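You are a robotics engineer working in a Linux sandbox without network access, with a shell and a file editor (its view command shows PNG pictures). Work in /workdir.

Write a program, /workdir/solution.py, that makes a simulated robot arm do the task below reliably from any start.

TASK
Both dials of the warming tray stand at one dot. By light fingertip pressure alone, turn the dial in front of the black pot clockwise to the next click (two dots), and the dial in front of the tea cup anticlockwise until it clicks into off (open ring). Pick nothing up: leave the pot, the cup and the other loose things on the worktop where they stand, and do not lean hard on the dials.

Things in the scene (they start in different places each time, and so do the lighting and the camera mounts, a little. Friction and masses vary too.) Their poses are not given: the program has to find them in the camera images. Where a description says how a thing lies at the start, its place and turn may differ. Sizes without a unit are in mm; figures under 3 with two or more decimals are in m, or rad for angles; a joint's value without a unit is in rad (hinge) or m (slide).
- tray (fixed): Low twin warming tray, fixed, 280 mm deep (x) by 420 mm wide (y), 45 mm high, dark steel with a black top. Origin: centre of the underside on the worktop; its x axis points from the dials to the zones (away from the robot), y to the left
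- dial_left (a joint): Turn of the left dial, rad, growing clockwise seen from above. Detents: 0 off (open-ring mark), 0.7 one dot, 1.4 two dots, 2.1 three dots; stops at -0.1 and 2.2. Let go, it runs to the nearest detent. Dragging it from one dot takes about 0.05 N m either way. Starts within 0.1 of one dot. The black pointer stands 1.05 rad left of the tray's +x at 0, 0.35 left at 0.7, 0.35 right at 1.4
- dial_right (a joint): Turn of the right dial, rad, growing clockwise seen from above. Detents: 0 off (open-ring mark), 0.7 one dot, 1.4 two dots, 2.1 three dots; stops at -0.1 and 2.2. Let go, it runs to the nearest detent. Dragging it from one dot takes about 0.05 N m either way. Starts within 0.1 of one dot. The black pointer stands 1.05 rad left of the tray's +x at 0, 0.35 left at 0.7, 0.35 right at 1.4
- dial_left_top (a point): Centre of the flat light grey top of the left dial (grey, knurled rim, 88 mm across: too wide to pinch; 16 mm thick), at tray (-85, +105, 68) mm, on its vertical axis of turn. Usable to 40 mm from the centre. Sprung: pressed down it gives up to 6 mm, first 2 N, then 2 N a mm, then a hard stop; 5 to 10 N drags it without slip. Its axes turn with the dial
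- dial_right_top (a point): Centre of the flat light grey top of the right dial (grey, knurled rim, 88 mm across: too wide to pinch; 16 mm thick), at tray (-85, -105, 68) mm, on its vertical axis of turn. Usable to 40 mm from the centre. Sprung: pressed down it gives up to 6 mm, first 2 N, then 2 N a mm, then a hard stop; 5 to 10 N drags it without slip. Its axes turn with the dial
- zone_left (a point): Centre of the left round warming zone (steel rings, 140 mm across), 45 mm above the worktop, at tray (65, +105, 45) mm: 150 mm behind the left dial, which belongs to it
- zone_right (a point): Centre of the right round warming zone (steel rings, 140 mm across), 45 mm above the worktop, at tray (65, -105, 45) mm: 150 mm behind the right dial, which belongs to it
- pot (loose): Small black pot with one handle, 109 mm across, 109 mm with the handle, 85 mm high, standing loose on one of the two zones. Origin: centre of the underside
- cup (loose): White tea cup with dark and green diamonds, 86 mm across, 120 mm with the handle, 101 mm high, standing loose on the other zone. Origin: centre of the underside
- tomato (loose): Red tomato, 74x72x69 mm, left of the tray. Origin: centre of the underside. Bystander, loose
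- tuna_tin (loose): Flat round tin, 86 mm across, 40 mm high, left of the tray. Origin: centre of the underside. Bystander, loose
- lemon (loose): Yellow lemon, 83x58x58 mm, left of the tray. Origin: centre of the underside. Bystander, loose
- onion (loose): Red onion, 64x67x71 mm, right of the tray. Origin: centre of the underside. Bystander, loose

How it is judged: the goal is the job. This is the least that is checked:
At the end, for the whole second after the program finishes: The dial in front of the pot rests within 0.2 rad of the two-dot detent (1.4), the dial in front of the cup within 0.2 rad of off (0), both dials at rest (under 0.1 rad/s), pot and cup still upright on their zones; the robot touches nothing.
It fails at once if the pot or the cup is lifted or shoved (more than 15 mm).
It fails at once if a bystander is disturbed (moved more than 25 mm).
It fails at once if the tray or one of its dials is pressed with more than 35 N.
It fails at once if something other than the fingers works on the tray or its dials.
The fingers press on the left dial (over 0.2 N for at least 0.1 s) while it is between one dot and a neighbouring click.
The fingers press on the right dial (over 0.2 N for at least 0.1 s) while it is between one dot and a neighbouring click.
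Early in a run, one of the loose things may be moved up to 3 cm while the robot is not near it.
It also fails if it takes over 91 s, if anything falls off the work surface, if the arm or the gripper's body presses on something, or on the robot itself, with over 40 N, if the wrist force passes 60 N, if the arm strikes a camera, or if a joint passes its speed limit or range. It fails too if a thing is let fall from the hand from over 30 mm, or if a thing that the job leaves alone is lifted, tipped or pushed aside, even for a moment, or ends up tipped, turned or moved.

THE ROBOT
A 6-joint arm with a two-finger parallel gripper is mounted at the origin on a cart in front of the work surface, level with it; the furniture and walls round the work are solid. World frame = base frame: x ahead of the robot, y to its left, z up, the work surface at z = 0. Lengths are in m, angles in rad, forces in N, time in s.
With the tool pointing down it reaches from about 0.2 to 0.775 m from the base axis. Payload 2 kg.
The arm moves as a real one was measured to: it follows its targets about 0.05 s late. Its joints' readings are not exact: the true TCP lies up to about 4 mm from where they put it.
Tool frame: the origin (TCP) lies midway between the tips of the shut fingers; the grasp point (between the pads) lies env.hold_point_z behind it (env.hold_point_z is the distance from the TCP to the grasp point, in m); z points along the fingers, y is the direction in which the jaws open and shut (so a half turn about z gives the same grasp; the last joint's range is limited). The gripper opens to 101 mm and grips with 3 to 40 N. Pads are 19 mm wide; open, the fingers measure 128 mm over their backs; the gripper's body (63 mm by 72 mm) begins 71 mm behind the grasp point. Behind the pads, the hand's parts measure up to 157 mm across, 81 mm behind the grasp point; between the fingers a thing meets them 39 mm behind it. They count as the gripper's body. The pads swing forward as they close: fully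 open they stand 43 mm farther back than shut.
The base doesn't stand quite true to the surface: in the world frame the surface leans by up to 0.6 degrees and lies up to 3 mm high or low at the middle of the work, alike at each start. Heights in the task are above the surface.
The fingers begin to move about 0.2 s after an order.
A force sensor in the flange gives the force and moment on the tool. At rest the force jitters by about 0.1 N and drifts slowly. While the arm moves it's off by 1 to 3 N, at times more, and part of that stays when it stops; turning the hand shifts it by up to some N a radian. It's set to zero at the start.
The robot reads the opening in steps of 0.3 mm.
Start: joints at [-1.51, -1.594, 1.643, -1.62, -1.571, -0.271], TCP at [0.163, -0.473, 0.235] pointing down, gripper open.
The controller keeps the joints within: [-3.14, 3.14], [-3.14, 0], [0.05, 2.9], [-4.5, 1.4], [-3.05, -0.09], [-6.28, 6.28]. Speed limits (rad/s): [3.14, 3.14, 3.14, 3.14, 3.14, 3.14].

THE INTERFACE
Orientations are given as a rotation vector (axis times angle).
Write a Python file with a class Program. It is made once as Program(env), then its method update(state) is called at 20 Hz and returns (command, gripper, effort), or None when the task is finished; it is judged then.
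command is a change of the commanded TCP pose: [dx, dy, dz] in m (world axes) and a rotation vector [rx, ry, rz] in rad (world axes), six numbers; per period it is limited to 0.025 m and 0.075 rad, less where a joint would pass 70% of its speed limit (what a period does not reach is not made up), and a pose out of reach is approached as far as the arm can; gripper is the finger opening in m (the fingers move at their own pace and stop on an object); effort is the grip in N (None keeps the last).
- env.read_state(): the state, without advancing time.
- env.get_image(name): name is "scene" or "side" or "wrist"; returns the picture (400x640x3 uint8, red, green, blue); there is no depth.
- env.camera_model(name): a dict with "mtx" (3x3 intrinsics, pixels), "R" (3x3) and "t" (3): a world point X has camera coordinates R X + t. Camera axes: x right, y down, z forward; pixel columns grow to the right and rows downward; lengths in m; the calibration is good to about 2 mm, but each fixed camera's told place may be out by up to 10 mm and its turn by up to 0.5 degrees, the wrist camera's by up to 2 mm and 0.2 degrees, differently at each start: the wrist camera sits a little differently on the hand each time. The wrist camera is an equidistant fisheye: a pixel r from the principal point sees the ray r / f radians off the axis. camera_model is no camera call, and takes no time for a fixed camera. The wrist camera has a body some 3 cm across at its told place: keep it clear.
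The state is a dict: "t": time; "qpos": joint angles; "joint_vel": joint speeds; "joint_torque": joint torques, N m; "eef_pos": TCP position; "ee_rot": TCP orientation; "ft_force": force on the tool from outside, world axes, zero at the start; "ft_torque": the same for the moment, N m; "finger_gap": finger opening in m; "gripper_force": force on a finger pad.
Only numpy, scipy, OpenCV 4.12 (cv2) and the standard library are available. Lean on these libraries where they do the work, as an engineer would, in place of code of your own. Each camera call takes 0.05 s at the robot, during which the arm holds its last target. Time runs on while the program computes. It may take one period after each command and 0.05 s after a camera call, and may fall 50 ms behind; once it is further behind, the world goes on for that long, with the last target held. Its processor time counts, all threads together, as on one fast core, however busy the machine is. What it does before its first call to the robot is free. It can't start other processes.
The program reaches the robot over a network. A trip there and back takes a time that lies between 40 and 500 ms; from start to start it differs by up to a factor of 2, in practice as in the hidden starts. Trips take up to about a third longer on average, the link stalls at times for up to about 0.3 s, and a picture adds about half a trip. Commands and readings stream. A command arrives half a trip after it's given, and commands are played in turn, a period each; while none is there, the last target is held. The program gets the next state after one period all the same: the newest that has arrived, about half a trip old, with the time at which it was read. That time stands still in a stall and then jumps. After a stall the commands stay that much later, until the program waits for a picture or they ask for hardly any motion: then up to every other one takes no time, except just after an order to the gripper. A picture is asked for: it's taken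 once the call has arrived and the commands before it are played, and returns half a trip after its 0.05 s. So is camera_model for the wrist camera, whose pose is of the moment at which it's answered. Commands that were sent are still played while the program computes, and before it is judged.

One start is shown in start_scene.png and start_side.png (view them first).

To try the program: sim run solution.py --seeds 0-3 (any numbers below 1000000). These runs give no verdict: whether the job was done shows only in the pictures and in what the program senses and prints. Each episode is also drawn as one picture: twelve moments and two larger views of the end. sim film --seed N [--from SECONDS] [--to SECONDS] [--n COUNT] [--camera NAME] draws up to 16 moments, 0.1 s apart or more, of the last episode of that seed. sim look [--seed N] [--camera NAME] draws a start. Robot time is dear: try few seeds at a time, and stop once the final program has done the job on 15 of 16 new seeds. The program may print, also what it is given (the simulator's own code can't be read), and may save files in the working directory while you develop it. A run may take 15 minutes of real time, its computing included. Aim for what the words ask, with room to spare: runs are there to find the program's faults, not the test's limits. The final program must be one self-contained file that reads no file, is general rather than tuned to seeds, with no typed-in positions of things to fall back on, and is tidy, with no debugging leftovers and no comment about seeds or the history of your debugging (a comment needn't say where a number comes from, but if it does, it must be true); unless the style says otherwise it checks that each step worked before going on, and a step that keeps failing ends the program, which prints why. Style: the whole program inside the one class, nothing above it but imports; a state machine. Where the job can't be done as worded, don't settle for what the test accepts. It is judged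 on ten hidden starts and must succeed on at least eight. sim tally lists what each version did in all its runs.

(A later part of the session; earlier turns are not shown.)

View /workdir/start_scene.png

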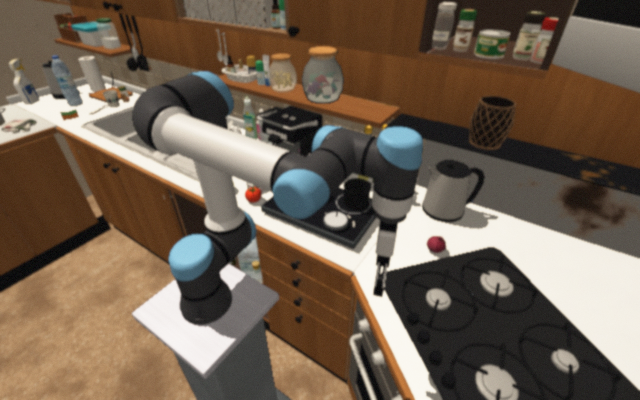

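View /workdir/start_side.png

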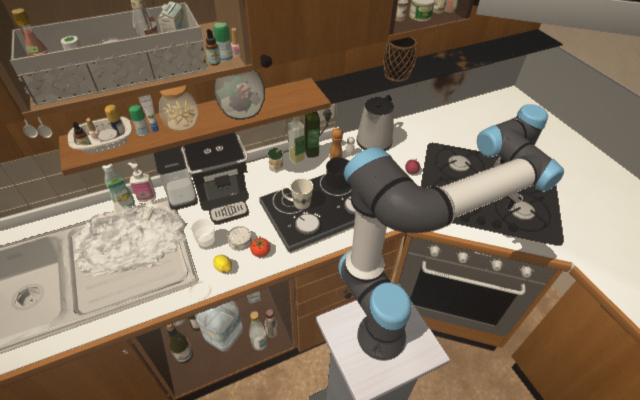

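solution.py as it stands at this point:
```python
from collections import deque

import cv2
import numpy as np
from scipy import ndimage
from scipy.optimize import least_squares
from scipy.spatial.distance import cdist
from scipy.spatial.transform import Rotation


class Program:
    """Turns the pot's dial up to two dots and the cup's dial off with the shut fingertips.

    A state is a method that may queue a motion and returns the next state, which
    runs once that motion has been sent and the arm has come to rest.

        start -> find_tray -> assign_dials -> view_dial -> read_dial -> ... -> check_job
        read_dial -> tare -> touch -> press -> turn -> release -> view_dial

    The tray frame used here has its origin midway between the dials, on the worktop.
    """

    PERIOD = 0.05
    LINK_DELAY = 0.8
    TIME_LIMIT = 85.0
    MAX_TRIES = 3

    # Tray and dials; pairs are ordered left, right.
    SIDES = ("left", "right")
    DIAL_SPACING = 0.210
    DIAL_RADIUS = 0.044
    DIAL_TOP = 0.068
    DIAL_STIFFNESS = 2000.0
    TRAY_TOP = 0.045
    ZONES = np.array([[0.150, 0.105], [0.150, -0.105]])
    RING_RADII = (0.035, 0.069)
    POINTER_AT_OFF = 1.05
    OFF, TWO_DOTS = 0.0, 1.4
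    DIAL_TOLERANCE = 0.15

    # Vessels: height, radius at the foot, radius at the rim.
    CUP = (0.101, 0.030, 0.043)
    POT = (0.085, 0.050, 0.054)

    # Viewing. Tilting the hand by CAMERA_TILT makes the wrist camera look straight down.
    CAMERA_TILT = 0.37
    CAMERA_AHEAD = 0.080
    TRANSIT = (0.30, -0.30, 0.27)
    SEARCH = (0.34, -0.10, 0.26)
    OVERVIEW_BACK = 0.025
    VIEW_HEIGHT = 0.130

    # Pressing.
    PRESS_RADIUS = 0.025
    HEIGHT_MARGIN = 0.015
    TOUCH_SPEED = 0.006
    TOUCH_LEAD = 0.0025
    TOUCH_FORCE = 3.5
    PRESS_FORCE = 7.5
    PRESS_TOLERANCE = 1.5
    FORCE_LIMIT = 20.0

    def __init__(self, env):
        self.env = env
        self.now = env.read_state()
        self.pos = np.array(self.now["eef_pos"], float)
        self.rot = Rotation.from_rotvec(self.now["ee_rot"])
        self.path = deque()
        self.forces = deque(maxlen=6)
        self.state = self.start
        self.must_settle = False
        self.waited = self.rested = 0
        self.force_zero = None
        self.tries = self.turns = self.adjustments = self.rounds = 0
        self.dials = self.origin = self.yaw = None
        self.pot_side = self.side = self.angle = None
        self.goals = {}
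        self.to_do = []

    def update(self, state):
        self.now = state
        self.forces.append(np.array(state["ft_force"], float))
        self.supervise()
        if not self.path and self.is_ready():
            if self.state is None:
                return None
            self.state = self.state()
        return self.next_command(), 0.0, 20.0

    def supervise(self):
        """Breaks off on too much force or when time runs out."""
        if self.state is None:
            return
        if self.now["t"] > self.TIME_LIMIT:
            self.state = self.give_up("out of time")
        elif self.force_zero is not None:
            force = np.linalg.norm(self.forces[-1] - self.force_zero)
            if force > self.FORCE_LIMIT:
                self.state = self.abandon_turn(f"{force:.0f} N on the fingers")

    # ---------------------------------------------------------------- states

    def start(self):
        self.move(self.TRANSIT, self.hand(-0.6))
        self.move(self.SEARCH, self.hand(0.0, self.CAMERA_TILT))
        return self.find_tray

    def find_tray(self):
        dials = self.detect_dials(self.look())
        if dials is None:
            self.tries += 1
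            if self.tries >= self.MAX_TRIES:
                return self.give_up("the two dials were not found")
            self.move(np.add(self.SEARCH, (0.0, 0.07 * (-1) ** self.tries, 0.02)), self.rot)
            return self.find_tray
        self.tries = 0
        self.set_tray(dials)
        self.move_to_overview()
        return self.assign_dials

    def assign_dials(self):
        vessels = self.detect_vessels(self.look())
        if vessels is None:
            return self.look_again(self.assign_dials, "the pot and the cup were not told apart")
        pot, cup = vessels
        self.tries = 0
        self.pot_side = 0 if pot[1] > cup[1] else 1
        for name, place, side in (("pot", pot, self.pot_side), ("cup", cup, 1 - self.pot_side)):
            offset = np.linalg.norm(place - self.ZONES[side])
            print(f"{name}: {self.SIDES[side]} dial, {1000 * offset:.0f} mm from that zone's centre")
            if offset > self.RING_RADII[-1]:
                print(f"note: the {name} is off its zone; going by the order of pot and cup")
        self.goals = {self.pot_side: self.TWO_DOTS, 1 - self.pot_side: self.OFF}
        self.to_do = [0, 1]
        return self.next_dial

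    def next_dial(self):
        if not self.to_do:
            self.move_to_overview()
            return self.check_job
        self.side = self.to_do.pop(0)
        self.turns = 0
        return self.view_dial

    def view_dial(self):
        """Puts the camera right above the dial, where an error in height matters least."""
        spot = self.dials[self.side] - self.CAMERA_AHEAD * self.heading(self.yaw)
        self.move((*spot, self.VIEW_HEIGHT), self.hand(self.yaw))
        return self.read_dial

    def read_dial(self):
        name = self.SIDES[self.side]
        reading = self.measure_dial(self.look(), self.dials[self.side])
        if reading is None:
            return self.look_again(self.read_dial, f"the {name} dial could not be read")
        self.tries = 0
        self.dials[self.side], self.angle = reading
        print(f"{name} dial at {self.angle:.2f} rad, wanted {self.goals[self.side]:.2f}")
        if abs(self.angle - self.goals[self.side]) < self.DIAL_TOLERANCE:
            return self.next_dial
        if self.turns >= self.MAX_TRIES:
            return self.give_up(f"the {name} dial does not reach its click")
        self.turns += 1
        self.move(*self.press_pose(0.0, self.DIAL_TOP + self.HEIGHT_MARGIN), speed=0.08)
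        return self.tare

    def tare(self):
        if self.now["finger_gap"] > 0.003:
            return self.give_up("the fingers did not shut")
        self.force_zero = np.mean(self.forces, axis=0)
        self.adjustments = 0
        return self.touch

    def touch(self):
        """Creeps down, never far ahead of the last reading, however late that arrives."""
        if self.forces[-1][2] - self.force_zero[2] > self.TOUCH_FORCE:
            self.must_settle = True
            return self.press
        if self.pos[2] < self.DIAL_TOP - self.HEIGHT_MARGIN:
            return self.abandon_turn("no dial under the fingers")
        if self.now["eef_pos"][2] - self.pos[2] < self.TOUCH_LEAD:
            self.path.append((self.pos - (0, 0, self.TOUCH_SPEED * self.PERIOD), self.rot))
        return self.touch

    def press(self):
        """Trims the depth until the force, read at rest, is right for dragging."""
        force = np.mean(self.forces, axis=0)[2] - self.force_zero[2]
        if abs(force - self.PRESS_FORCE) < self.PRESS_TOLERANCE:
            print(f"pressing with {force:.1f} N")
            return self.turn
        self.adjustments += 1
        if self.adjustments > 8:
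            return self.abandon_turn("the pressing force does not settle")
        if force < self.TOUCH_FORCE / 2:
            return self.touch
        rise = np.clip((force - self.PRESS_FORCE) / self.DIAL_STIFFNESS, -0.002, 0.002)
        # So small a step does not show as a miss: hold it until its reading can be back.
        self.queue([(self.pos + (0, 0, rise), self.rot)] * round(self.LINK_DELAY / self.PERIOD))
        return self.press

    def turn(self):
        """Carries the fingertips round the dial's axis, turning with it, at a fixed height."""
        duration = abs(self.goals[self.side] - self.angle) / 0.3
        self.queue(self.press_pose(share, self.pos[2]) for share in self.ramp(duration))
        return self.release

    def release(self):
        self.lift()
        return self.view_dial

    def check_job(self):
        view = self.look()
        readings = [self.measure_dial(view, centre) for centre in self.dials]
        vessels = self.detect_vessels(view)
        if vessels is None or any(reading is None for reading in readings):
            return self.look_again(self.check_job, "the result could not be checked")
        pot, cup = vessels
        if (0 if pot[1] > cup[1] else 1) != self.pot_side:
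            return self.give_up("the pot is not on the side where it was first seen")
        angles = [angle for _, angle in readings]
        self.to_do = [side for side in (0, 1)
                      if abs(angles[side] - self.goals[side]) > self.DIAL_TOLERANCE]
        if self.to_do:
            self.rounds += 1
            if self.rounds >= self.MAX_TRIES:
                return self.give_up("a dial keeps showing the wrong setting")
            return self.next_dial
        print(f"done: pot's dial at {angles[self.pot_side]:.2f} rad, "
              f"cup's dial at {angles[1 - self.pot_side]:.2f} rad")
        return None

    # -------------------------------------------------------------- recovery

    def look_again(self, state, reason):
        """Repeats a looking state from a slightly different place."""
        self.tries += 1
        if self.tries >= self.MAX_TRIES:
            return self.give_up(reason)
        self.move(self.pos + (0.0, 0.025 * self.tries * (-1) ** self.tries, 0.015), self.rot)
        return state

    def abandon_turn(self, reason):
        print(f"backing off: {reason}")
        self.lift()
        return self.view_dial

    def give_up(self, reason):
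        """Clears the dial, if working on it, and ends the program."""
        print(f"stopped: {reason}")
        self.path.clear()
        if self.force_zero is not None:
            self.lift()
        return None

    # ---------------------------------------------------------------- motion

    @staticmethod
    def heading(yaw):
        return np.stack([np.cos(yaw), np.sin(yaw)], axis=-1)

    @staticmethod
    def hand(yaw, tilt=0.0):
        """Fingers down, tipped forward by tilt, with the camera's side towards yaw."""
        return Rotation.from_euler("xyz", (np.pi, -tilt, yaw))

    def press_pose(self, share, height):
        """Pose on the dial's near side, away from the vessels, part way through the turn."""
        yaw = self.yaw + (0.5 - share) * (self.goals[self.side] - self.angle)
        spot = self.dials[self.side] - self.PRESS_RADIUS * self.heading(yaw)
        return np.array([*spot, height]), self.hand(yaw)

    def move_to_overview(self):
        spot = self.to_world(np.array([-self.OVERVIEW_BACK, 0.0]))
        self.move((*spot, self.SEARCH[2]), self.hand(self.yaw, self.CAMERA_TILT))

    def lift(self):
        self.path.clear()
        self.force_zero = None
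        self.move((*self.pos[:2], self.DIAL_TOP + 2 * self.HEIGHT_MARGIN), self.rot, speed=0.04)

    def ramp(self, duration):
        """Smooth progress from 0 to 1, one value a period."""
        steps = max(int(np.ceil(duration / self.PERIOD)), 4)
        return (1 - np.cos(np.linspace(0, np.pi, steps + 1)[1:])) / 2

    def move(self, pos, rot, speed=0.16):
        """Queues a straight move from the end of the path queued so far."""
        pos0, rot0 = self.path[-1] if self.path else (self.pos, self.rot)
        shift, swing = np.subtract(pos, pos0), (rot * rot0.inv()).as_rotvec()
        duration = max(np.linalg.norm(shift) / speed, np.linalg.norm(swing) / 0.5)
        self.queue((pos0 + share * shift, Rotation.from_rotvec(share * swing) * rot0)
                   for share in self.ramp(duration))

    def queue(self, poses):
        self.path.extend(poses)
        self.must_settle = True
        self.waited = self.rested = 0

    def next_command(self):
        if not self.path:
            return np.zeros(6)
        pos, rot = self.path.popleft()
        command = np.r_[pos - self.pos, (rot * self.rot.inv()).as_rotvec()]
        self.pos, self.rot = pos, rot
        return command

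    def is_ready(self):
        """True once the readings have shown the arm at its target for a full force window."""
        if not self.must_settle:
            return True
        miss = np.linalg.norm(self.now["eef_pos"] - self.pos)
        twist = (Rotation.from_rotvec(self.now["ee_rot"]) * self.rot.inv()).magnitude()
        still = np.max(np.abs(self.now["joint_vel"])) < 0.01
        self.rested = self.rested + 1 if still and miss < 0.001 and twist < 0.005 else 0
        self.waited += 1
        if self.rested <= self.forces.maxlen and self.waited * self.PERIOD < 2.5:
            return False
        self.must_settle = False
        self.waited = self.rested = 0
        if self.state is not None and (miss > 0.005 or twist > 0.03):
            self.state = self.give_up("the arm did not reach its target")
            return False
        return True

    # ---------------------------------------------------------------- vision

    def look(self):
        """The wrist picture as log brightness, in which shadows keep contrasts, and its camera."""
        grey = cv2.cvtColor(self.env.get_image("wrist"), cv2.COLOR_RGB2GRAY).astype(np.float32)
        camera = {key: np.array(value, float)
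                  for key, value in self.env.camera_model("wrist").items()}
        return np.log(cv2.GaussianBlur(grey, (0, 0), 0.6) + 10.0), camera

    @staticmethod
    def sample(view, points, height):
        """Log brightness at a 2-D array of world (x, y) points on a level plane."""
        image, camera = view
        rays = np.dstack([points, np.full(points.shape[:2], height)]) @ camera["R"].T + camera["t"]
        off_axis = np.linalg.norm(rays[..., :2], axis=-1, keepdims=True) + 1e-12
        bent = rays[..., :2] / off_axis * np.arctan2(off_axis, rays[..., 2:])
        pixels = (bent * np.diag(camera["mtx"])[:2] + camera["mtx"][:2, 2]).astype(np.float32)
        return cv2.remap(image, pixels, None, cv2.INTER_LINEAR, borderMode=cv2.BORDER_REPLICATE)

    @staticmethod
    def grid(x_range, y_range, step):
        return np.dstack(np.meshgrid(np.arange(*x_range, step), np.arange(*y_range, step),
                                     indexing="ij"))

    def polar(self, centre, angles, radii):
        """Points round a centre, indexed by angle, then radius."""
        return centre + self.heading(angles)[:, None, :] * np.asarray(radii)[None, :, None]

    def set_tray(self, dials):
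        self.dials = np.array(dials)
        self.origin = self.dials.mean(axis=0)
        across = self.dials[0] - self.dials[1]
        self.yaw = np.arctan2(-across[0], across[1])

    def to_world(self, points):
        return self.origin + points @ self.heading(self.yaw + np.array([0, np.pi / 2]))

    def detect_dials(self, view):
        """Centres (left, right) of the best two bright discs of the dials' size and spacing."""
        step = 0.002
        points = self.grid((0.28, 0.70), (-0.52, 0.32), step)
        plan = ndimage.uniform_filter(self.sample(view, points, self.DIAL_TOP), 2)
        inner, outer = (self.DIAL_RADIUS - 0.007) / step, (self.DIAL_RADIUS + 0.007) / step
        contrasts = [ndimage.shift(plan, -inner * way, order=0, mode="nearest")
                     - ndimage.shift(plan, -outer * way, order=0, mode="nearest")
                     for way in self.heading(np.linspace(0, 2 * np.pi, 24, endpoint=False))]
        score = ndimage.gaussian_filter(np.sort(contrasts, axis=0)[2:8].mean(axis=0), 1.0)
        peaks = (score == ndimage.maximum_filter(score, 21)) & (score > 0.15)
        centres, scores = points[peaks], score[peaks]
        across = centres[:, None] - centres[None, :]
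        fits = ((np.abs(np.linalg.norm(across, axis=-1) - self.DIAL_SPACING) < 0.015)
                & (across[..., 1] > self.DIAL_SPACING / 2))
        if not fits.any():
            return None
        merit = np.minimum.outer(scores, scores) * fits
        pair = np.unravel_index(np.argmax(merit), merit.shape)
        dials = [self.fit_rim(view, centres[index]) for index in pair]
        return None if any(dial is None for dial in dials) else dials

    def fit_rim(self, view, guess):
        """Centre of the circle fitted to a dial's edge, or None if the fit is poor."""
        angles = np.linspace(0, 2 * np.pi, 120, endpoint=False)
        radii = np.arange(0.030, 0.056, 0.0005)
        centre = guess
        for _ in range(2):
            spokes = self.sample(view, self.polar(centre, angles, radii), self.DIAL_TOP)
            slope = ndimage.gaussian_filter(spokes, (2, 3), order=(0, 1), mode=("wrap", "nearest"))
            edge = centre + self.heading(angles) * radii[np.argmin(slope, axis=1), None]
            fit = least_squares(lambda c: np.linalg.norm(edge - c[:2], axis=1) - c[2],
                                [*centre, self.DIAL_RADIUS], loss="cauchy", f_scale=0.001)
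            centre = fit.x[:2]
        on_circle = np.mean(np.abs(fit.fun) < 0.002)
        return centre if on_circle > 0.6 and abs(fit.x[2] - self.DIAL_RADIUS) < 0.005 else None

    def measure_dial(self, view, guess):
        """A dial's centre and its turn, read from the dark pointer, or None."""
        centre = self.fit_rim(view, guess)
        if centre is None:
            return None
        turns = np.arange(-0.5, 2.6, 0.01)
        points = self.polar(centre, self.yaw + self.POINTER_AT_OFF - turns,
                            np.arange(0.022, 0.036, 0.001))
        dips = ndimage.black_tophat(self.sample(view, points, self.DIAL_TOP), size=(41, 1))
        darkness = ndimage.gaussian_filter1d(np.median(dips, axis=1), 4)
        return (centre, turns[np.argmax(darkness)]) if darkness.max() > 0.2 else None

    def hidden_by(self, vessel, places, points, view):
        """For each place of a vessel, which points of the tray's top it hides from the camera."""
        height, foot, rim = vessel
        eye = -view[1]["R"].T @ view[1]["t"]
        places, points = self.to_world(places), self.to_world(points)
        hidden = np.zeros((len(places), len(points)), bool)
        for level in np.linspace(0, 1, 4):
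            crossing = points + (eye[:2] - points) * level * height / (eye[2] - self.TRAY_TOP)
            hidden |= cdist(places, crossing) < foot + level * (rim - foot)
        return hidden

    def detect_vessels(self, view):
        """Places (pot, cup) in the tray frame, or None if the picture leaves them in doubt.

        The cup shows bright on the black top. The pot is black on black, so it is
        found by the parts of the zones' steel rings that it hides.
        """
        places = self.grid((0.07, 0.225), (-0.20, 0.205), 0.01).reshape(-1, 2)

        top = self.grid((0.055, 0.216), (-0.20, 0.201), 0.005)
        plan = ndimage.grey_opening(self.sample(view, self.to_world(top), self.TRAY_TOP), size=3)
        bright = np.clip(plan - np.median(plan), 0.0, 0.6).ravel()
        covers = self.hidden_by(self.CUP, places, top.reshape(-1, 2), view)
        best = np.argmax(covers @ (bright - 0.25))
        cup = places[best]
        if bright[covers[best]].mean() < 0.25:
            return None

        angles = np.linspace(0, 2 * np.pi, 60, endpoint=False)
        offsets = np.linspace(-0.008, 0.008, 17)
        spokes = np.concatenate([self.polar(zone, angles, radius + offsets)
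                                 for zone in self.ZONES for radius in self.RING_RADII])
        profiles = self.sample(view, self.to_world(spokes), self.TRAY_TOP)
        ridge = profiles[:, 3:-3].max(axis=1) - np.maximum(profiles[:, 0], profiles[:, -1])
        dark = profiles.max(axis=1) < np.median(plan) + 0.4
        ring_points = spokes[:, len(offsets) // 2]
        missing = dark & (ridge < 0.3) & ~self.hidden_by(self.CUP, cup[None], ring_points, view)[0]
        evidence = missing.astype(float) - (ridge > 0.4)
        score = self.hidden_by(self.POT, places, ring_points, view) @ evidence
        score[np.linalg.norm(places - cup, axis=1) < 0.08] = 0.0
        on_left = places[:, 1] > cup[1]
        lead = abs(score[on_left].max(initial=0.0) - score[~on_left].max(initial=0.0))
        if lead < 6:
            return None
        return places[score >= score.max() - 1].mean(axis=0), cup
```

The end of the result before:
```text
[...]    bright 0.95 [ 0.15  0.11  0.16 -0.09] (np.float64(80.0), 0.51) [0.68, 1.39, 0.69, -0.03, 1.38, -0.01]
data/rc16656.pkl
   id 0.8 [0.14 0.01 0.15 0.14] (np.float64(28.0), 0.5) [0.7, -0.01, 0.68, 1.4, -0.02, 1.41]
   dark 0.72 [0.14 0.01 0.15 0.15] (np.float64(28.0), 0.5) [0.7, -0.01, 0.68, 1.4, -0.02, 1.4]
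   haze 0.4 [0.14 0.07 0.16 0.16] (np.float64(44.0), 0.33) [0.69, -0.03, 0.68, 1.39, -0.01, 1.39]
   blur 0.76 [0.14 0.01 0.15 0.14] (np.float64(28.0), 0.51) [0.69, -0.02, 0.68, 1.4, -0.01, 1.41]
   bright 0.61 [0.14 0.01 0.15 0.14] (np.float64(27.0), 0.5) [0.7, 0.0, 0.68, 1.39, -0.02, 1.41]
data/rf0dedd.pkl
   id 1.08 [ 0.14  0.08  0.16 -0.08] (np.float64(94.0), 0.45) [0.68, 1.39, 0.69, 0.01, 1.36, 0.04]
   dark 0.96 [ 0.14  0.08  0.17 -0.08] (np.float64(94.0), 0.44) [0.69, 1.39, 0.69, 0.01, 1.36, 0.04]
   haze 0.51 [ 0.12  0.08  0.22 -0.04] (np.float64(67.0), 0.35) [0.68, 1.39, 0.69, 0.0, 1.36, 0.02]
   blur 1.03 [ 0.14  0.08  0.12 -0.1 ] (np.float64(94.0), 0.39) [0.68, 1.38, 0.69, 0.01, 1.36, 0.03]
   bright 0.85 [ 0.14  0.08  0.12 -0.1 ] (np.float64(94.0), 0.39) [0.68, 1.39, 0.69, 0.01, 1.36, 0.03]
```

```bash
cd /workdir; sim run solution.py --seeds 1000-1007 | tee f1.txt
cat > ends.py <<'E'
import sys,re,cv2,numpy as np
T=[]
for s,f in re.findall(r'seed (\d+) drawn, picture: (\S+)',open(sys.argv[1]).read()):
    im=cv2.imread(f); a=cv2.resize(im[755:965,130:460],None,fx=1.5,fy=1.5,interpolation=cv2.INTER_CUBIC); b=cv2.resize(im[790:1000,750:1020],None,fx=1.5,fy=1.5)
    cv2.putText(a,s,(3,20),0,.7,(0,0,255),2); T.append(np.hstack([a,b]))
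cv2.imwrite('m.png',np.vstack([np.hstack(T[i:i+2]) for i in range(0,len(T),2)]))
E
python3 ends.py f1.txt
```

View /workdir/m.png

```text
seed 1000: ran (43.83 s, 0.07 s of it while the program computed)
  peaks (forces smoothed over 0.04 s; joint_speed as a share of its limit): {'wrist_N': 9.96, 'joint_speed': 0.3}
  printed:
    pot: right dial, 68 mm from that zone's centre
    cup: left dial, 35 mm from that zone's centre
    left dial at 0.69 rad, wanted 0.00
    pressing with 7.4 N
    left dial at -0.02 rad, wanted 0.00
    right dial at 0.70 rad, wanted 1.40
    pressing with 8.5 N
    right dial at 1.41 rad, wanted 1.40
    done: pot's dial at 1.43 rad, cup's dial at -0.02 rad
seed 1001: ran (53.28 s, 0.05 s of it while the program computed)
  peaks (forces smoothed over 0.04 s; joint_speed as a share of its limit): {'wrist_N': 12.77, 'joint_speed': 0.3}
  printed:
    pot: right dial, 18 mm from that zone's centre
    cup: left dial, 27 mm from that zone's centre
    left dial at 0.68 rad, wanted 0.00
    pressing with 7.4 N
    left dial at -0.01 rad, wanted 0.00
    right dial at 0.69 rad, wanted 1.40
    pressing with 7.8 N
    right dial at 1.39 rad, wanted 1.40
    done: pot's dial at 1.41 rad, cup's dial at 0.00 rad
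seed 1002: ran (42.98 s)
  peaks (forces smoothed over 0.04 s; joint_speed as a share of its limit): {'wrist_N': 11.32, 'joint_speed': 0.3}
  printed:
    pot: left dial, 11 mm from that zone's centre
    cup: right dial, 25 mm from that zone's centre
    left dial at 0.69 rad, wanted 1.40
    pressing with 7.2 N
    left dial at 1.38 rad, wanted 1.40
    right dial at 0.68 rad, wanted 0.00
    pressing with 7.4 N
    right dial at 0.01 rad, wanted 0.00
    done: pot's dial at 1.35 rad, cup's dial at 0.04 rad
seed 1003: ran (55.78 s)
  peaks (forces smoothed over 0.04 s; joint_speed as a share of its limit): {'wrist_N': 11.47, 'joint_speed': 0.34}
  printed:
    pot: right dial, 85 mm from that zone's centre
    note: the pot is off its zone; going by the order of pot and cup
    cup: left dial, 21 mm from that zone's centre
    left dial at 0.70 rad, wanted 0.00
    pressing with 7.6 N
    left dial at -0.01 rad, wanted 0.00
    right dial at 0.68 rad, wanted 1.40
    pressing with 8.0 N
    right dial at 1.40 rad, wanted 1.40
    done: pot's dial at 1.40 rad, cup's dial at -0.01 rad
seed 1004: ran (47.08 s, 0.08 s of it while the program computed)
  peaks (forces smoothed over 0.04 s; joint_speed as a share of its limit): {'wrist_N': 11.16, 'joint_speed': 0.31}
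  printed:
    pot: left dial, 10 mm from that zone's centre
    cup: right dial, 34 mm from that zone's centre
    left dial at 0.69 rad, wanted 1.40
    pressing with 7.6 N
    left dial at 1.39 rad, wanted 1.40
    right dial at 0.68 rad, wanted 0.00
    pressing with 7.4 N
    right dial at 0.00 rad, wanted 0.00
    done: pot's dial at 1.34 rad, cup's dial at 0.05 rad
seed 1005: ran (53.73 s, 0.07 s of it while the program computed)
  peaks (forces smoothed over 0.04 s; joint_speed as a share of its limit): {'wrist_N': 10.22, 'joint_speed': 0.28}
  printed:
    pot: left dial, 36 mm from that zone's centre
    cup: right dial, 32 mm from that zone's centre
    left dial at 0.69 rad, wanted 1.40
    pressing with 7.4 N
    left dial at 1.41 rad, wanted 1.40
    right dial at 0.68 rad, wanted 0.00
    pressing with 6.5 N
    right dial at -0.03 rad, wanted 0.00
    done: pot's dial at 1.39 rad, cup's dial at -0.01 rad
seed 1006: ran (52.57 s, 0.07 s of it while the program computed)
  peaks (forces smoothed over 0.04 s; joint_speed as a share of its limit): {'wrist_N': 10.0, 'joint_speed': 0.32}
  printed:
    pot: right dial, 53 mm from that zone's centre
    cup: left dial, 15 mm from that zone's centre
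    left dial at 0.68 rad, wanted 0.00
    pressing with 6.5 N
    left dial at -0.02 rad, wanted 0.00
    right dial at 0.70 rad, wanted 1.40
    pressing with 7.8 N
    right dial at 1.41 rad, wanted 1.40
    done: pot's dial at 1.43 rad, cup's dial at -0.02 rad
seed 1007: ran (43.08 s, 0.07 s of it while the program computed)
  peaks (forces smoothed over 0.04 s; joint_speed as a share of its limit): {'wrist_N': 8.97, 'joint_speed': 0.56}
  printed:
    pot: left dial, 18 mm from that zone's centre
    cup: right dial, 32 mm from that zone's centre
    left dial at 0.70 rad, wanted 1.40
    pressing with 7.0 N
    left dial at 1.41 rad, wanted 1.40
    right dial at 0.69 rad, wanted 0.00
    pressing with 8.1 N
    right dial at -0.03 rad, wanted 0.00
    done: pot's dial at 1.39 rad, cup's dial at 0.00 rad
seed 1000 drawn, picture: /workdir/pics/film_20_1000.png
seed 1001 drawn, picture: /workdir/pics/film_20_1001.png
seed 1002 drawn, picture: /workdir/pics/film_20_1002.png
seed 1003 drawn, picture: /workdir/pics/film_20_1003.png
seed 1004 drawn, picture: /workdir/pics/film_20_1004.png
seed 1005 drawn, picture: /workdir/pics/film_20_1005.png
seed 1006 drawn, picture: /workdir/pics/film_20_1006.png
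seed 1007 drawn, picture: /workdir/pics/film_20_1007.png
8 run
```

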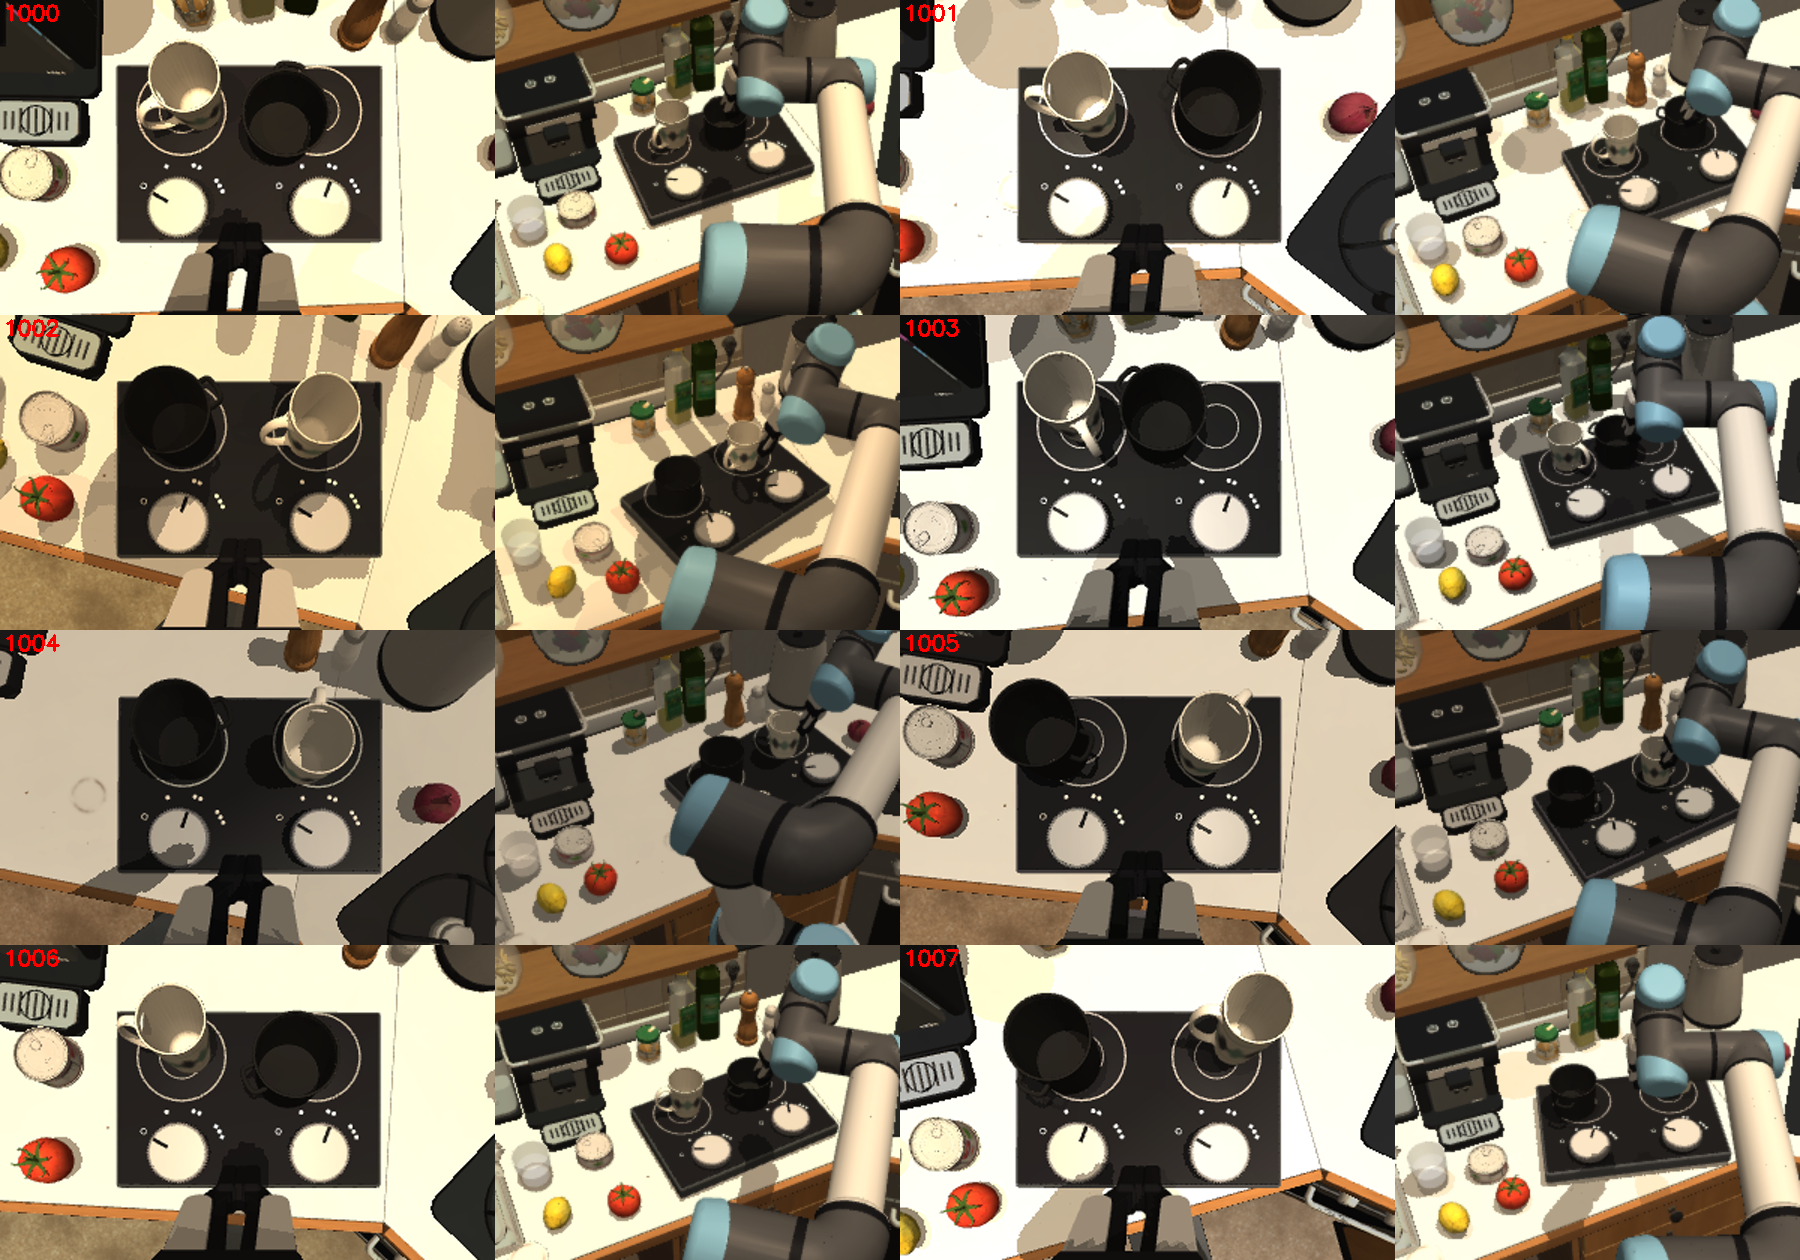

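```bash
cd /workdir; python3 - <<'E'
import pickle,glob,numpy as np,itertools
np.set_printoptions(precision=2,suppress=True)
for f in glob.glob('data/r*.pkl'):
    log,_=pickle.load(open(f,'rb')); d={}
    for st,p,n,z in log: d[n]=max(d.get(n,0),round(float(np.abs(st['joint_vel']).max()/3.14),2))
    l=max(log,key=lambda l:np.abs(l[0]['joint_vel']).max())
    print(f,{k:v for k,v in d.items() if v>.15},l[0]['joint_vel'],l[0]['eef_pos'])
E
```

```text
data/r6fe4f7.pkl {'find_tray': 0.17, 'assign_dials': 0.45, 'read_dial': 0.28, 'tare': 0.18} [ 0.97  0.59 -0.19 -0.66 -0.47  1.42] [ 0.41 -0.07  0.26]
data/r5485f0.pkl {'find_tray': 0.17, 'assign_dials': 0.27, 'read_dial': 0.29, 'tare': 0.23, 'check_job': 0.16} [-0.23 -0.34  0.07  0.28 -0.   -0.92] [ 0.38 -0.03  0.12]
data/rf0021d.pkl {'find_tray': 0.17, 'assign_dials': 0.22, 'read_dial': 0.3, 'tare': 0.2} [-0.19 -0.31  0.15  0.16  0.   -0.96] [ 0.44 -0.28  0.11]
data/rd3efa9.pkl {'find_tray': 0.17, 'assign_dials': 0.24, 'read_dial': 0.26, 'tare': 0.21} [-0.08 -0.36  0.17  0.18  0.   -0.81] [0.48 0.05 0.11]
data/r791e66.pkl {'find_tray': 0.17, 'assign_dials': 0.23, 'read_dial': 0.29, 'tare': 0.22, 'release': 0.16} [-0.13 -0.37  0.13  0.24  0.   -0.9 ] [0.43 0.04 0.11]
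data/rc16656.pkl {'find_tray': 0.17, 'assign_dials': 0.23, 'read_dial': 0.3, 'tare': 0.22, 'release': 0.16} [-0.21 -0.3   0.11  0.19 -0.   -0.94] [ 0.45 -0.16  0.11]
data/rf0dedd.pkl {'find_tray': 0.17, 'assign_dials': 0.35, 'read_dial': 0.25, 'tare': 0.22, 'release': 0.16} [ 0.37  0.45 -0.11 -0.58 -0.33  1.1 ] [ 0.38 -0.13  0.26]
```

```bash
cd /workdir; python3 - <<'E'
s=open('solution.py').read()
def rep(a,b):
    global s
    assert a in s,a
    s=s.replace(a,b)
rep('''    def move_to_overview(self):
''','''    def move_to_overview(self):
        """Goes slowly: the tilted wrist is near the base, where the joints have to turn fast."""
''')
rep("self.move((*spot, self.SEARCH[2]), self.hand(self.yaw, self.CAMERA_TILT))","self.move((*spot, self.SEARCH[2]), self.hand(self.yaw, self.CAMERA_TILT), speed=0.08)")
rep("        duration = max(np.linalg.norm(shift) / speed, np.linalg.norm(swing) / 0.5)\n","        duration = max(np.linalg.norm(shift), self.SWING_RADIUS * np.linalg.norm(swing)) / speed\n")
rep("    MAX_TRIES = 3\n","    MAX_TRIES = 3\n    SWING_RADIUS = 0.3  # a turn of the hand is paced as a move along an arc of this radius\n")
rep("0.02)), self.rot)\n","0.02)), self.rot,\n                      speed=0.08)\n")
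open('solution.py','w').write(s)
E
sim run solution.py --seeds 2000-2007 > f2.txt; grep -v -e 'wanted' -e drawn f2.txt; python3 ends.py f2.txt
```

View /workdir/m.png

```text
seed 2000: ran (56.73 s, 0.09 s of it while the program computed)
  peaks (forces smoothed over 0.04 s; joint_speed as a share of its limit): {'wrist_N': 11.26, 'joint_speed': 0.3}
  printed:
    pot: left dial, 11 mm from that zone's centre
    cup: right dial, 18 mm from that zone's centre
    pressing with 7.5 N
    pressing with 7.9 N
    done: pot's dial at 1.39 rad, cup's dial at 0.01 rad
seed 2001: ran (47.53 s, 0.08 s of it while the program computed)
  peaks (forces smoothed over 0.04 s; joint_speed as a share of its limit): {'wrist_N': 8.97, 'joint_speed': 0.32}
  printed:
    pot: right dial, 25 mm from that zone's centre
    cup: left dial, 47 mm from that zone's centre
    pressing with 8.1 N
    pressing with 7.4 N
    done: pot's dial at 1.43 rad, cup's dial at -0.01 rad
seed 2002: ran (45.93 s, 0.14 s of it while the program computed)
  peaks (forces smoothed over 0.04 s; joint_speed as a share of its limit): {'wrist_N': 9.4, 'joint_speed': 0.3}
  printed:
    pot: right dial, 8 mm from that zone's centre
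    cup: left dial, 5 mm from that zone's centre
    pressing with 8.3 N
    pressing with 7.7 N
    done: pot's dial at 1.45 rad, cup's dial at -0.03 rad
seed 2003: ran (45.53 s, 0.07 s of it while the program computed)
  peaks (forces smoothed over 0.04 s; joint_speed as a share of its limit): {'wrist_N': 8.77, 'joint_speed': 0.29}
  printed:
    pot: left dial, 35 mm from that zone's centre
    cup: right dial, 47 mm from that zone's centre
    pressing with 7.0 N
    pressing with 7.6 N
    done: pot's dial at 1.38 rad, cup's dial at 0.02 rad
seed 2004: ran (59.43 s, 0.07 s of it while the program computed)
  peaks (forces smoothed over 0.04 s; joint_speed as a share of its limit): {'wrist_N': 9.53, 'joint_speed': 0.34}
  printed:
    pot: right dial, 27 mm from that zone's centre
    cup: left dial, 5 mm from that zone's centre
    pressing with 8.2 N
    pressing with 7.3 N
    done: pot's dial at 1.41 rad, cup's dial at -0.01 rad
seed 2005: ran (49.25 s, 0.07 s of it while the program computed)
  peaks (forces smoothed over 0.04 s; joint_speed as a share of its limit): {'wrist_N': 10.7, 'joint_speed': 0.31}
  printed:
    pot: left dial, 5 mm from that zone's centre
    cup: right dial, 94 mm from that zone's centre
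    note: the cup is off its zone; going by the order of pot and cup
    pressing with 7.3 N
    pressing with 7.4 N
    done: pot's dial at 1.39 rad, cup's dial at 0.00 rad
seed 2006: ran (46.38 s, 0.06 s of it while the program computed)
  peaks (forces smoothed over 0.04 s; joint_speed as a share of its limit): {'wrist_N': 8.31, 'joint_speed': 0.28}
  printed:
    pot: left dial, 11 mm from that zone's centre
    cup: right dial, 25 mm from that zone's centre
    pressing with 6.1 N
    pressing with 7.4 N
    done: pot's dial at 1.37 rad, cup's dial at 0.02 rad
seed 2007: ran (55.92 s, 0.07 s of it while the program computed)
  peaks (forces smoothed over 0.04 s; joint_speed as a share of its limit): {'wrist_N': 11.28, 'joint_speed': 0.26}
  printed:
    pot: left dial, 36 mm from that zone's centre
    cup: right dial, 46 mm from that zone's centre
    pressing with 6.8 N
    pressing with 7.6 N
    done: pot's dial at 1.37 rad, cup's dial at 0.02 rad
8 run
```

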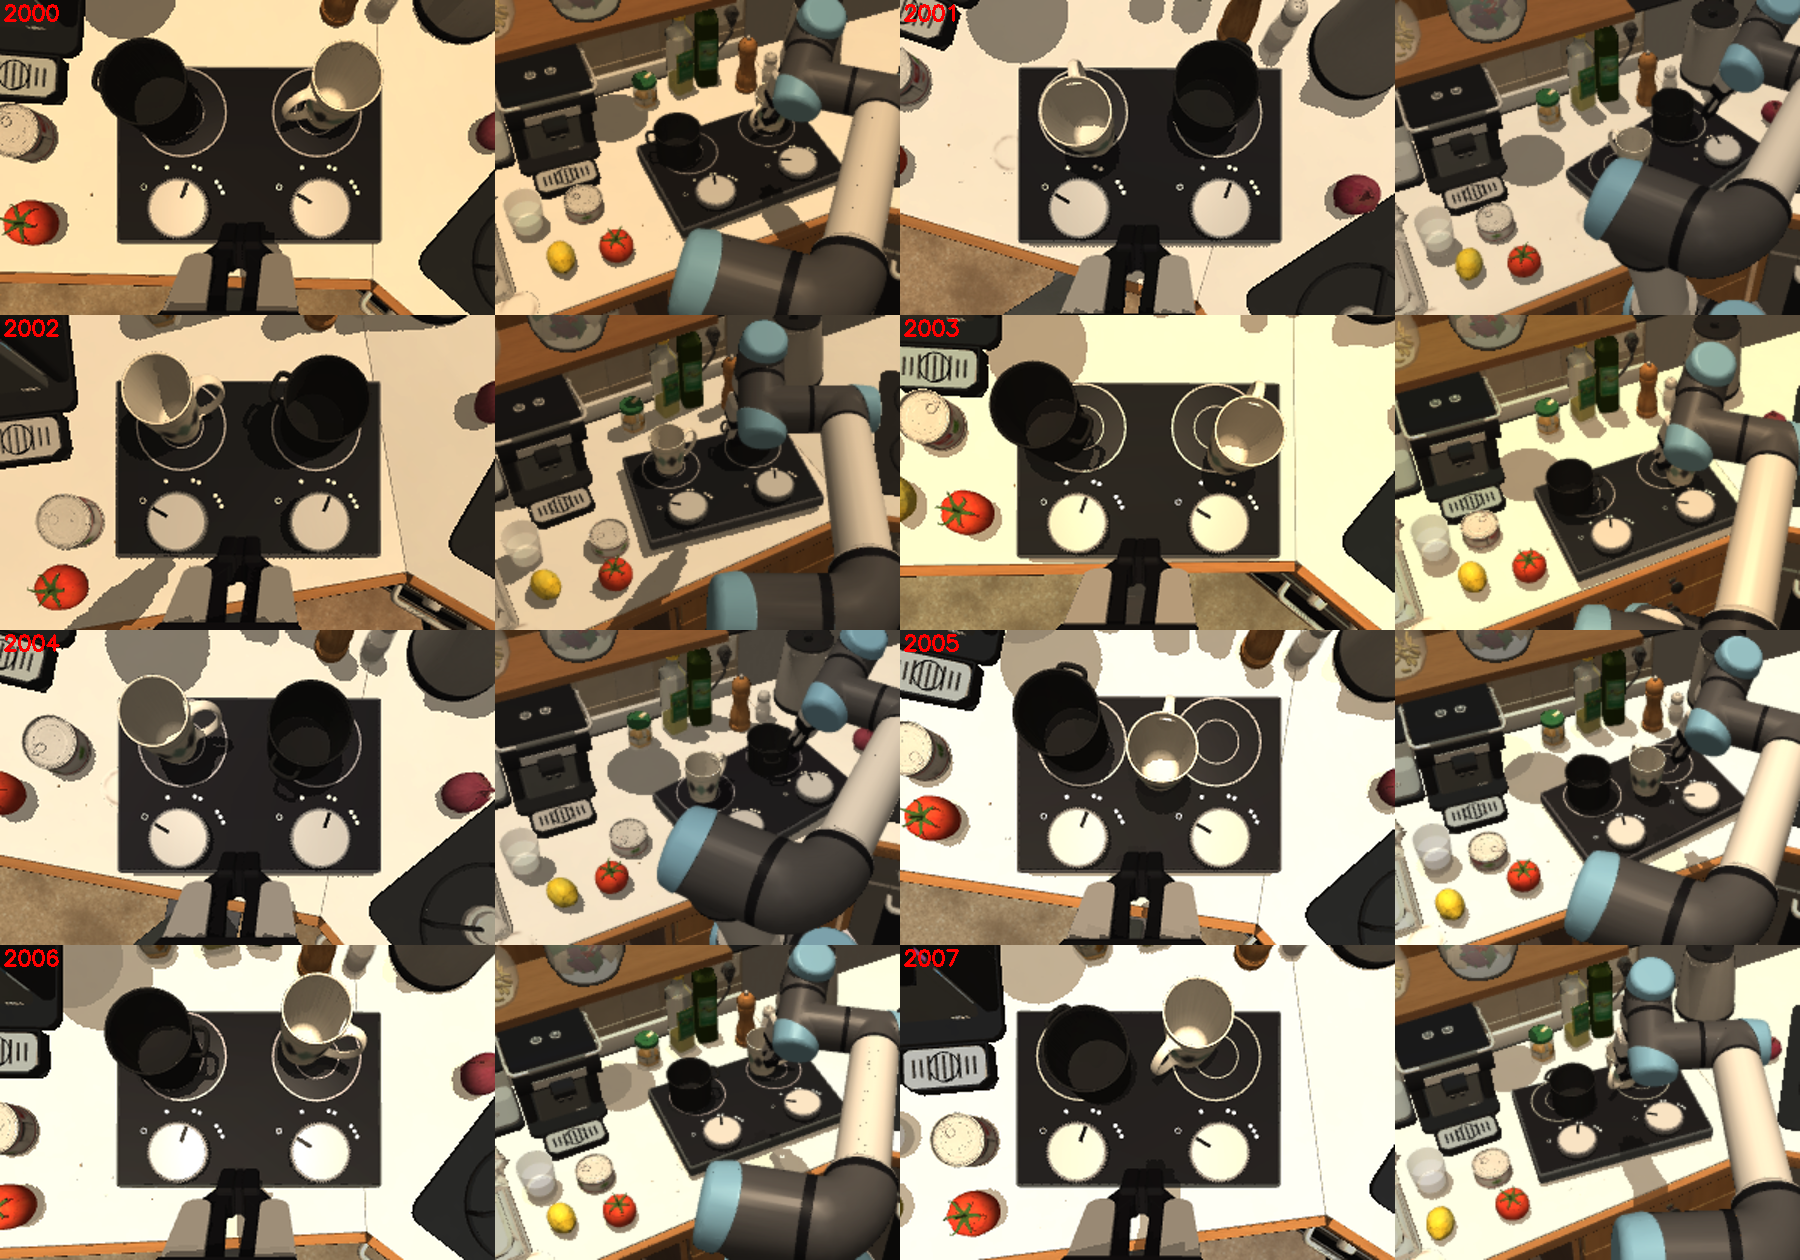

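```bash
cd /workdir; sim run solution.py --seeds 2008-2015 > f3.txt; grep -v -e 'wanted' -e drawn f3.txt; python3 ends.py f3.txt; sim tally; cat f2.txt f3.txt | grep -c pressing
```

View /workdir/m.png

```text
seed 2008: ran (49.59 s, 0.06 s of it while the program computed)
  peaks (forces smoothed over 0.04 s; joint_speed as a share of its limit): {'wrist_N': 10.9, 'joint_speed': 0.3}
  printed:
    pot: right dial, 9 mm from that zone's centre
    cup: left dial, 56 mm from that zone's centre
    pressing with 7.7 N
    pressing with 7.1 N
    done: pot's dial at 1.41 rad, cup's dial at -0.01 rad
seed 2009: ran (50.5 s, 0.08 s of it while the program computed)
  peaks (forces smoothed over 0.04 s; joint_speed as a share of its limit): {'wrist_N': 11.16, 'joint_speed': 0.31}
  printed:
    pot: right dial, 29 mm from that zone's centre
    cup: left dial, 30 mm from that zone's centre
    pressing with 7.5 N
    pressing with 7.6 N
    done: pot's dial at 1.41 rad, cup's dial at -0.01 rad
seed 2010: ran (45.73 s, 0.08 s of it while the program computed)
  peaks (forces smoothed over 0.04 s; joint_speed as a share of its limit): {'wrist_N': 8.71, 'joint_speed': 0.31}
  printed:
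    pot: left dial, 75 mm from that zone's centre
    note: the pot is off its zone; going by the order of pot and cup
    cup: right dial, 34 mm from that zone's centre
    pressing with 7.4 N
    pressing with 7.3 N
    done: pot's dial at 1.38 rad, cup's dial at 0.01 rad
seed 2011: ran (49.8 s, 0.07 s of it while the program computed)
  peaks (forces smoothed over 0.04 s; joint_speed as a share of its limit): {'wrist_N': 11.83, 'joint_speed': 0.3}
  printed:
    pot: left dial, 25 mm from that zone's centre
    cup: right dial, 63 mm from that zone's centre
    pressing with 8.0 N
    pressing with 7.5 N
    done: pot's dial at 1.39 rad, cup's dial at -0.01 rad
seed 2012: ran (51.43 s, 0.07 s of it while the program computed)
  peaks (forces smoothed over 0.04 s; joint_speed as a share of its limit): {'wrist_N': 9.71, 'joint_speed': 0.31}
  printed:
    pot: right dial, 46 mm from that zone's centre
    cup: left dial, 18 mm from that zone's centre
    pressing with 7.7 N
    pressing with 7.4 N
    done: pot's dial at 1.42 rad, cup's dial at -0.02 rad
seed 2013: ran (47.84 s, 0.07 s of it while the program computed)
  peaks (forces smoothed over 0.04 s; joint_speed as a share of its limit): {'wrist_N': 9.48, 'joint_speed': 0.31}
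  printed:
    pot: right dial, 7 mm from that zone's centre
    cup: left dial, 56 mm from that zone's centre
    pressing with 7.1 N
    pressing with 7.5 N
    done: pot's dial at 1.44 rad, cup's dial at -0.04 rad
seed 2014: ran (56.23 s, 0.07 s of it while the program computed)
  peaks (forces smoothed over 0.04 s; joint_speed as a share of its limit): {'wrist_N': 10.49, 'joint_speed': 0.27}
  printed:
    pot: left dial, 11 mm from that zone's centre
    cup: right dial, 54 mm from that zone's centre
    pressing with 6.7 N
    pressing with 8.3 N
    done: pot's dial at 1.39 rad, cup's dial at 0.01 rad
seed 2015: ran (46.68 s, 0.07 s of it while the program computed)
  peaks (forces smoothed over 0.04 s; joint_speed as a share of its limit): {'wrist_N': 8.26, 'joint_speed': 0.32}
  printed:
    pot: left dial, 25 mm from that zone's centre
    cup: right dial, 67 mm from that zone's centre
    pressing with 6.9 N
    pressing with 7.1 N
    done: pot's dial at 1.40 rad, cup's dial at 0.00 rad
8 run
version 1, p0.py: 1 runs, on seeds 0; peak wrist force 0 N, highest fall 0 mm, largest shift of a thing to be left alone 0 mm
version 2, p1.py: 4 runs, on seeds 0-3; peak wrist force 5 N, highest fall 0 mm, largest shift of a thing to be left alone 0 mm
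version 3, dev.py: 2 runs, on seeds 1,5; peak wrist force 9 N, highest fall 0 mm, largest shift of a thing to be left alone 0 mm
version 4, dev.py: 5 runs, on seeds 10,13,18,20,30; peak wrist force 12 N, highest fall 0 mm, largest shift of a thing to be left alone 0 mm
version 5, solution.py: 8 runs, on seeds 1000-1007; peak wrist force 13 N, highest fall 0 mm, largest shift of a thing to be left alone 0 mm
version 6, solution.py as it stands: 16 runs, on seeds 2000-2015; peak wrist force 12 N, highest fall 0 mm, largest shift of a thing to be left alone 0 mm
32
```

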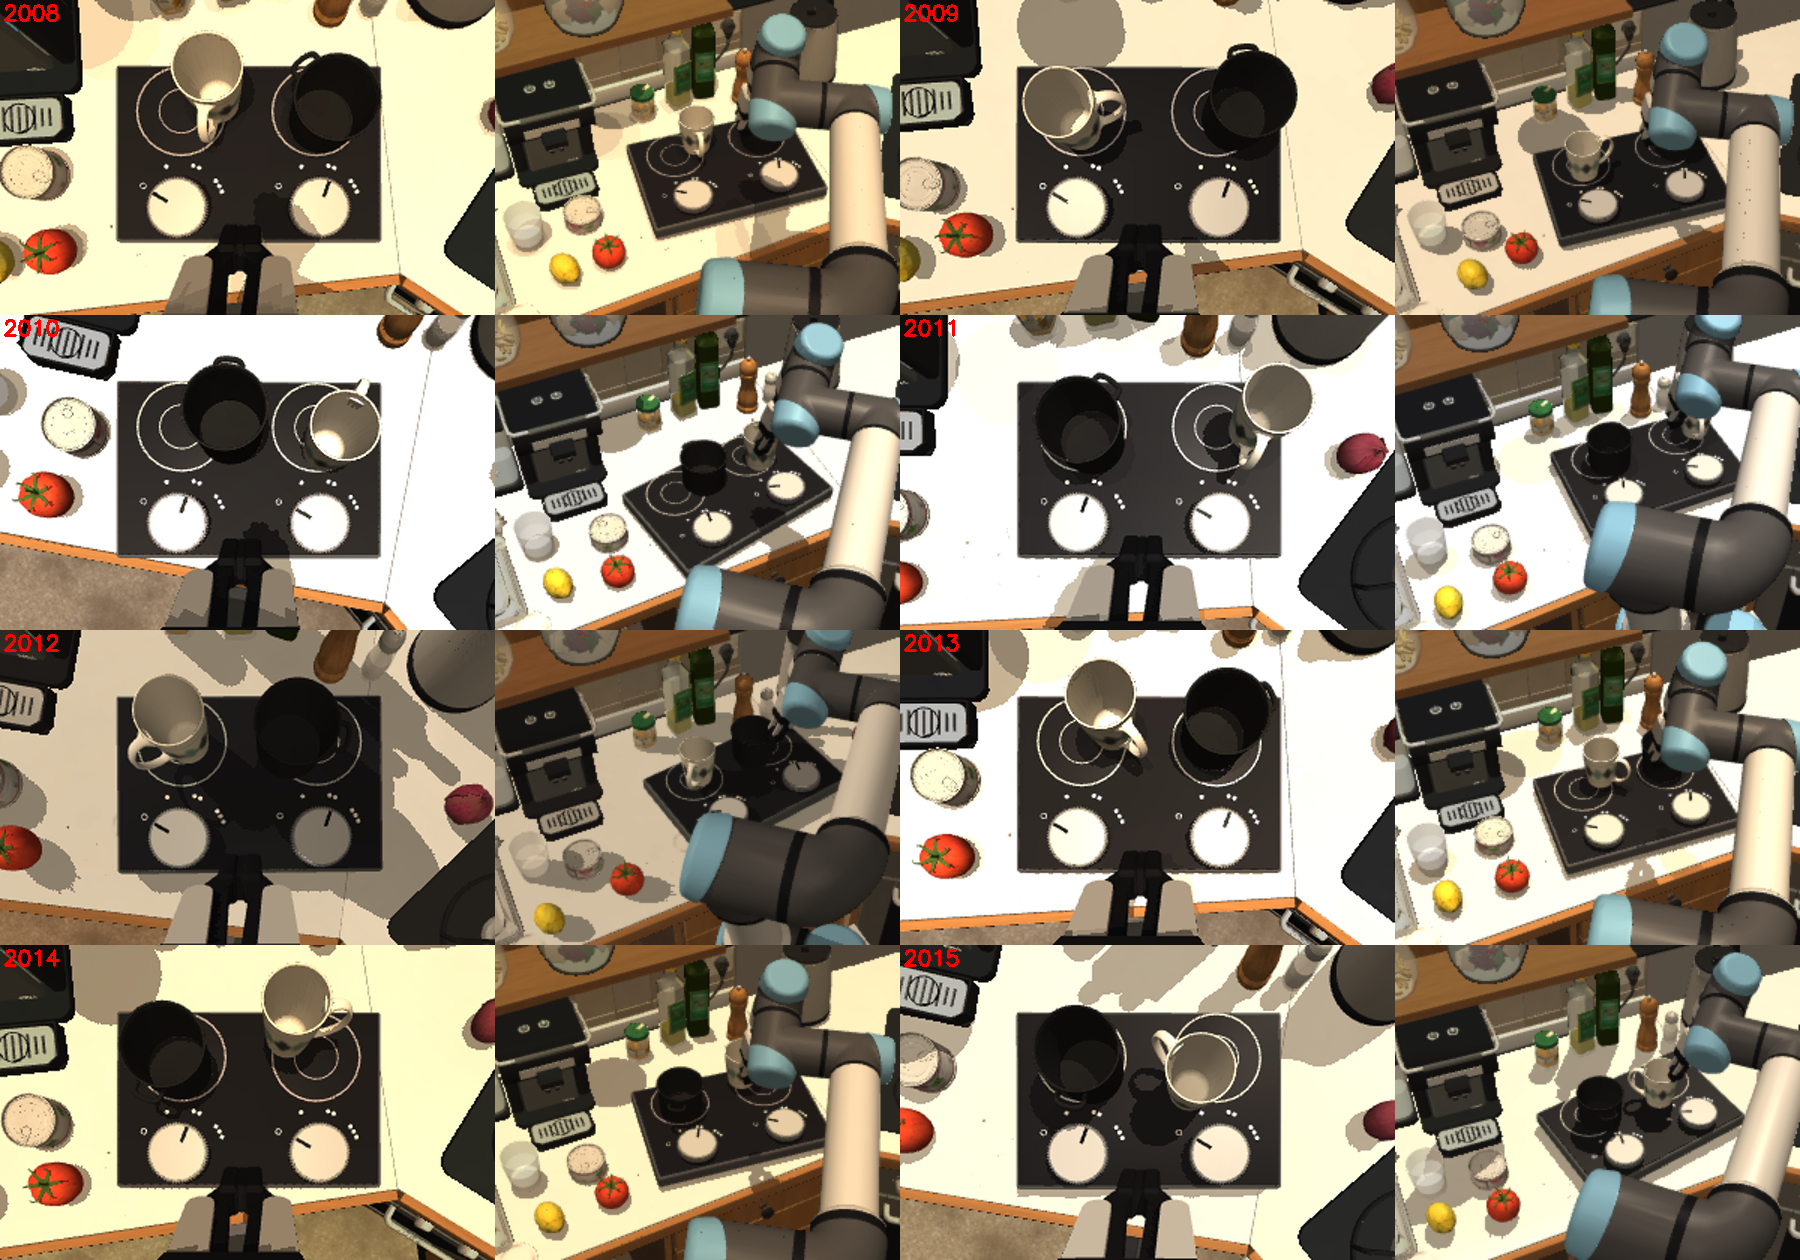

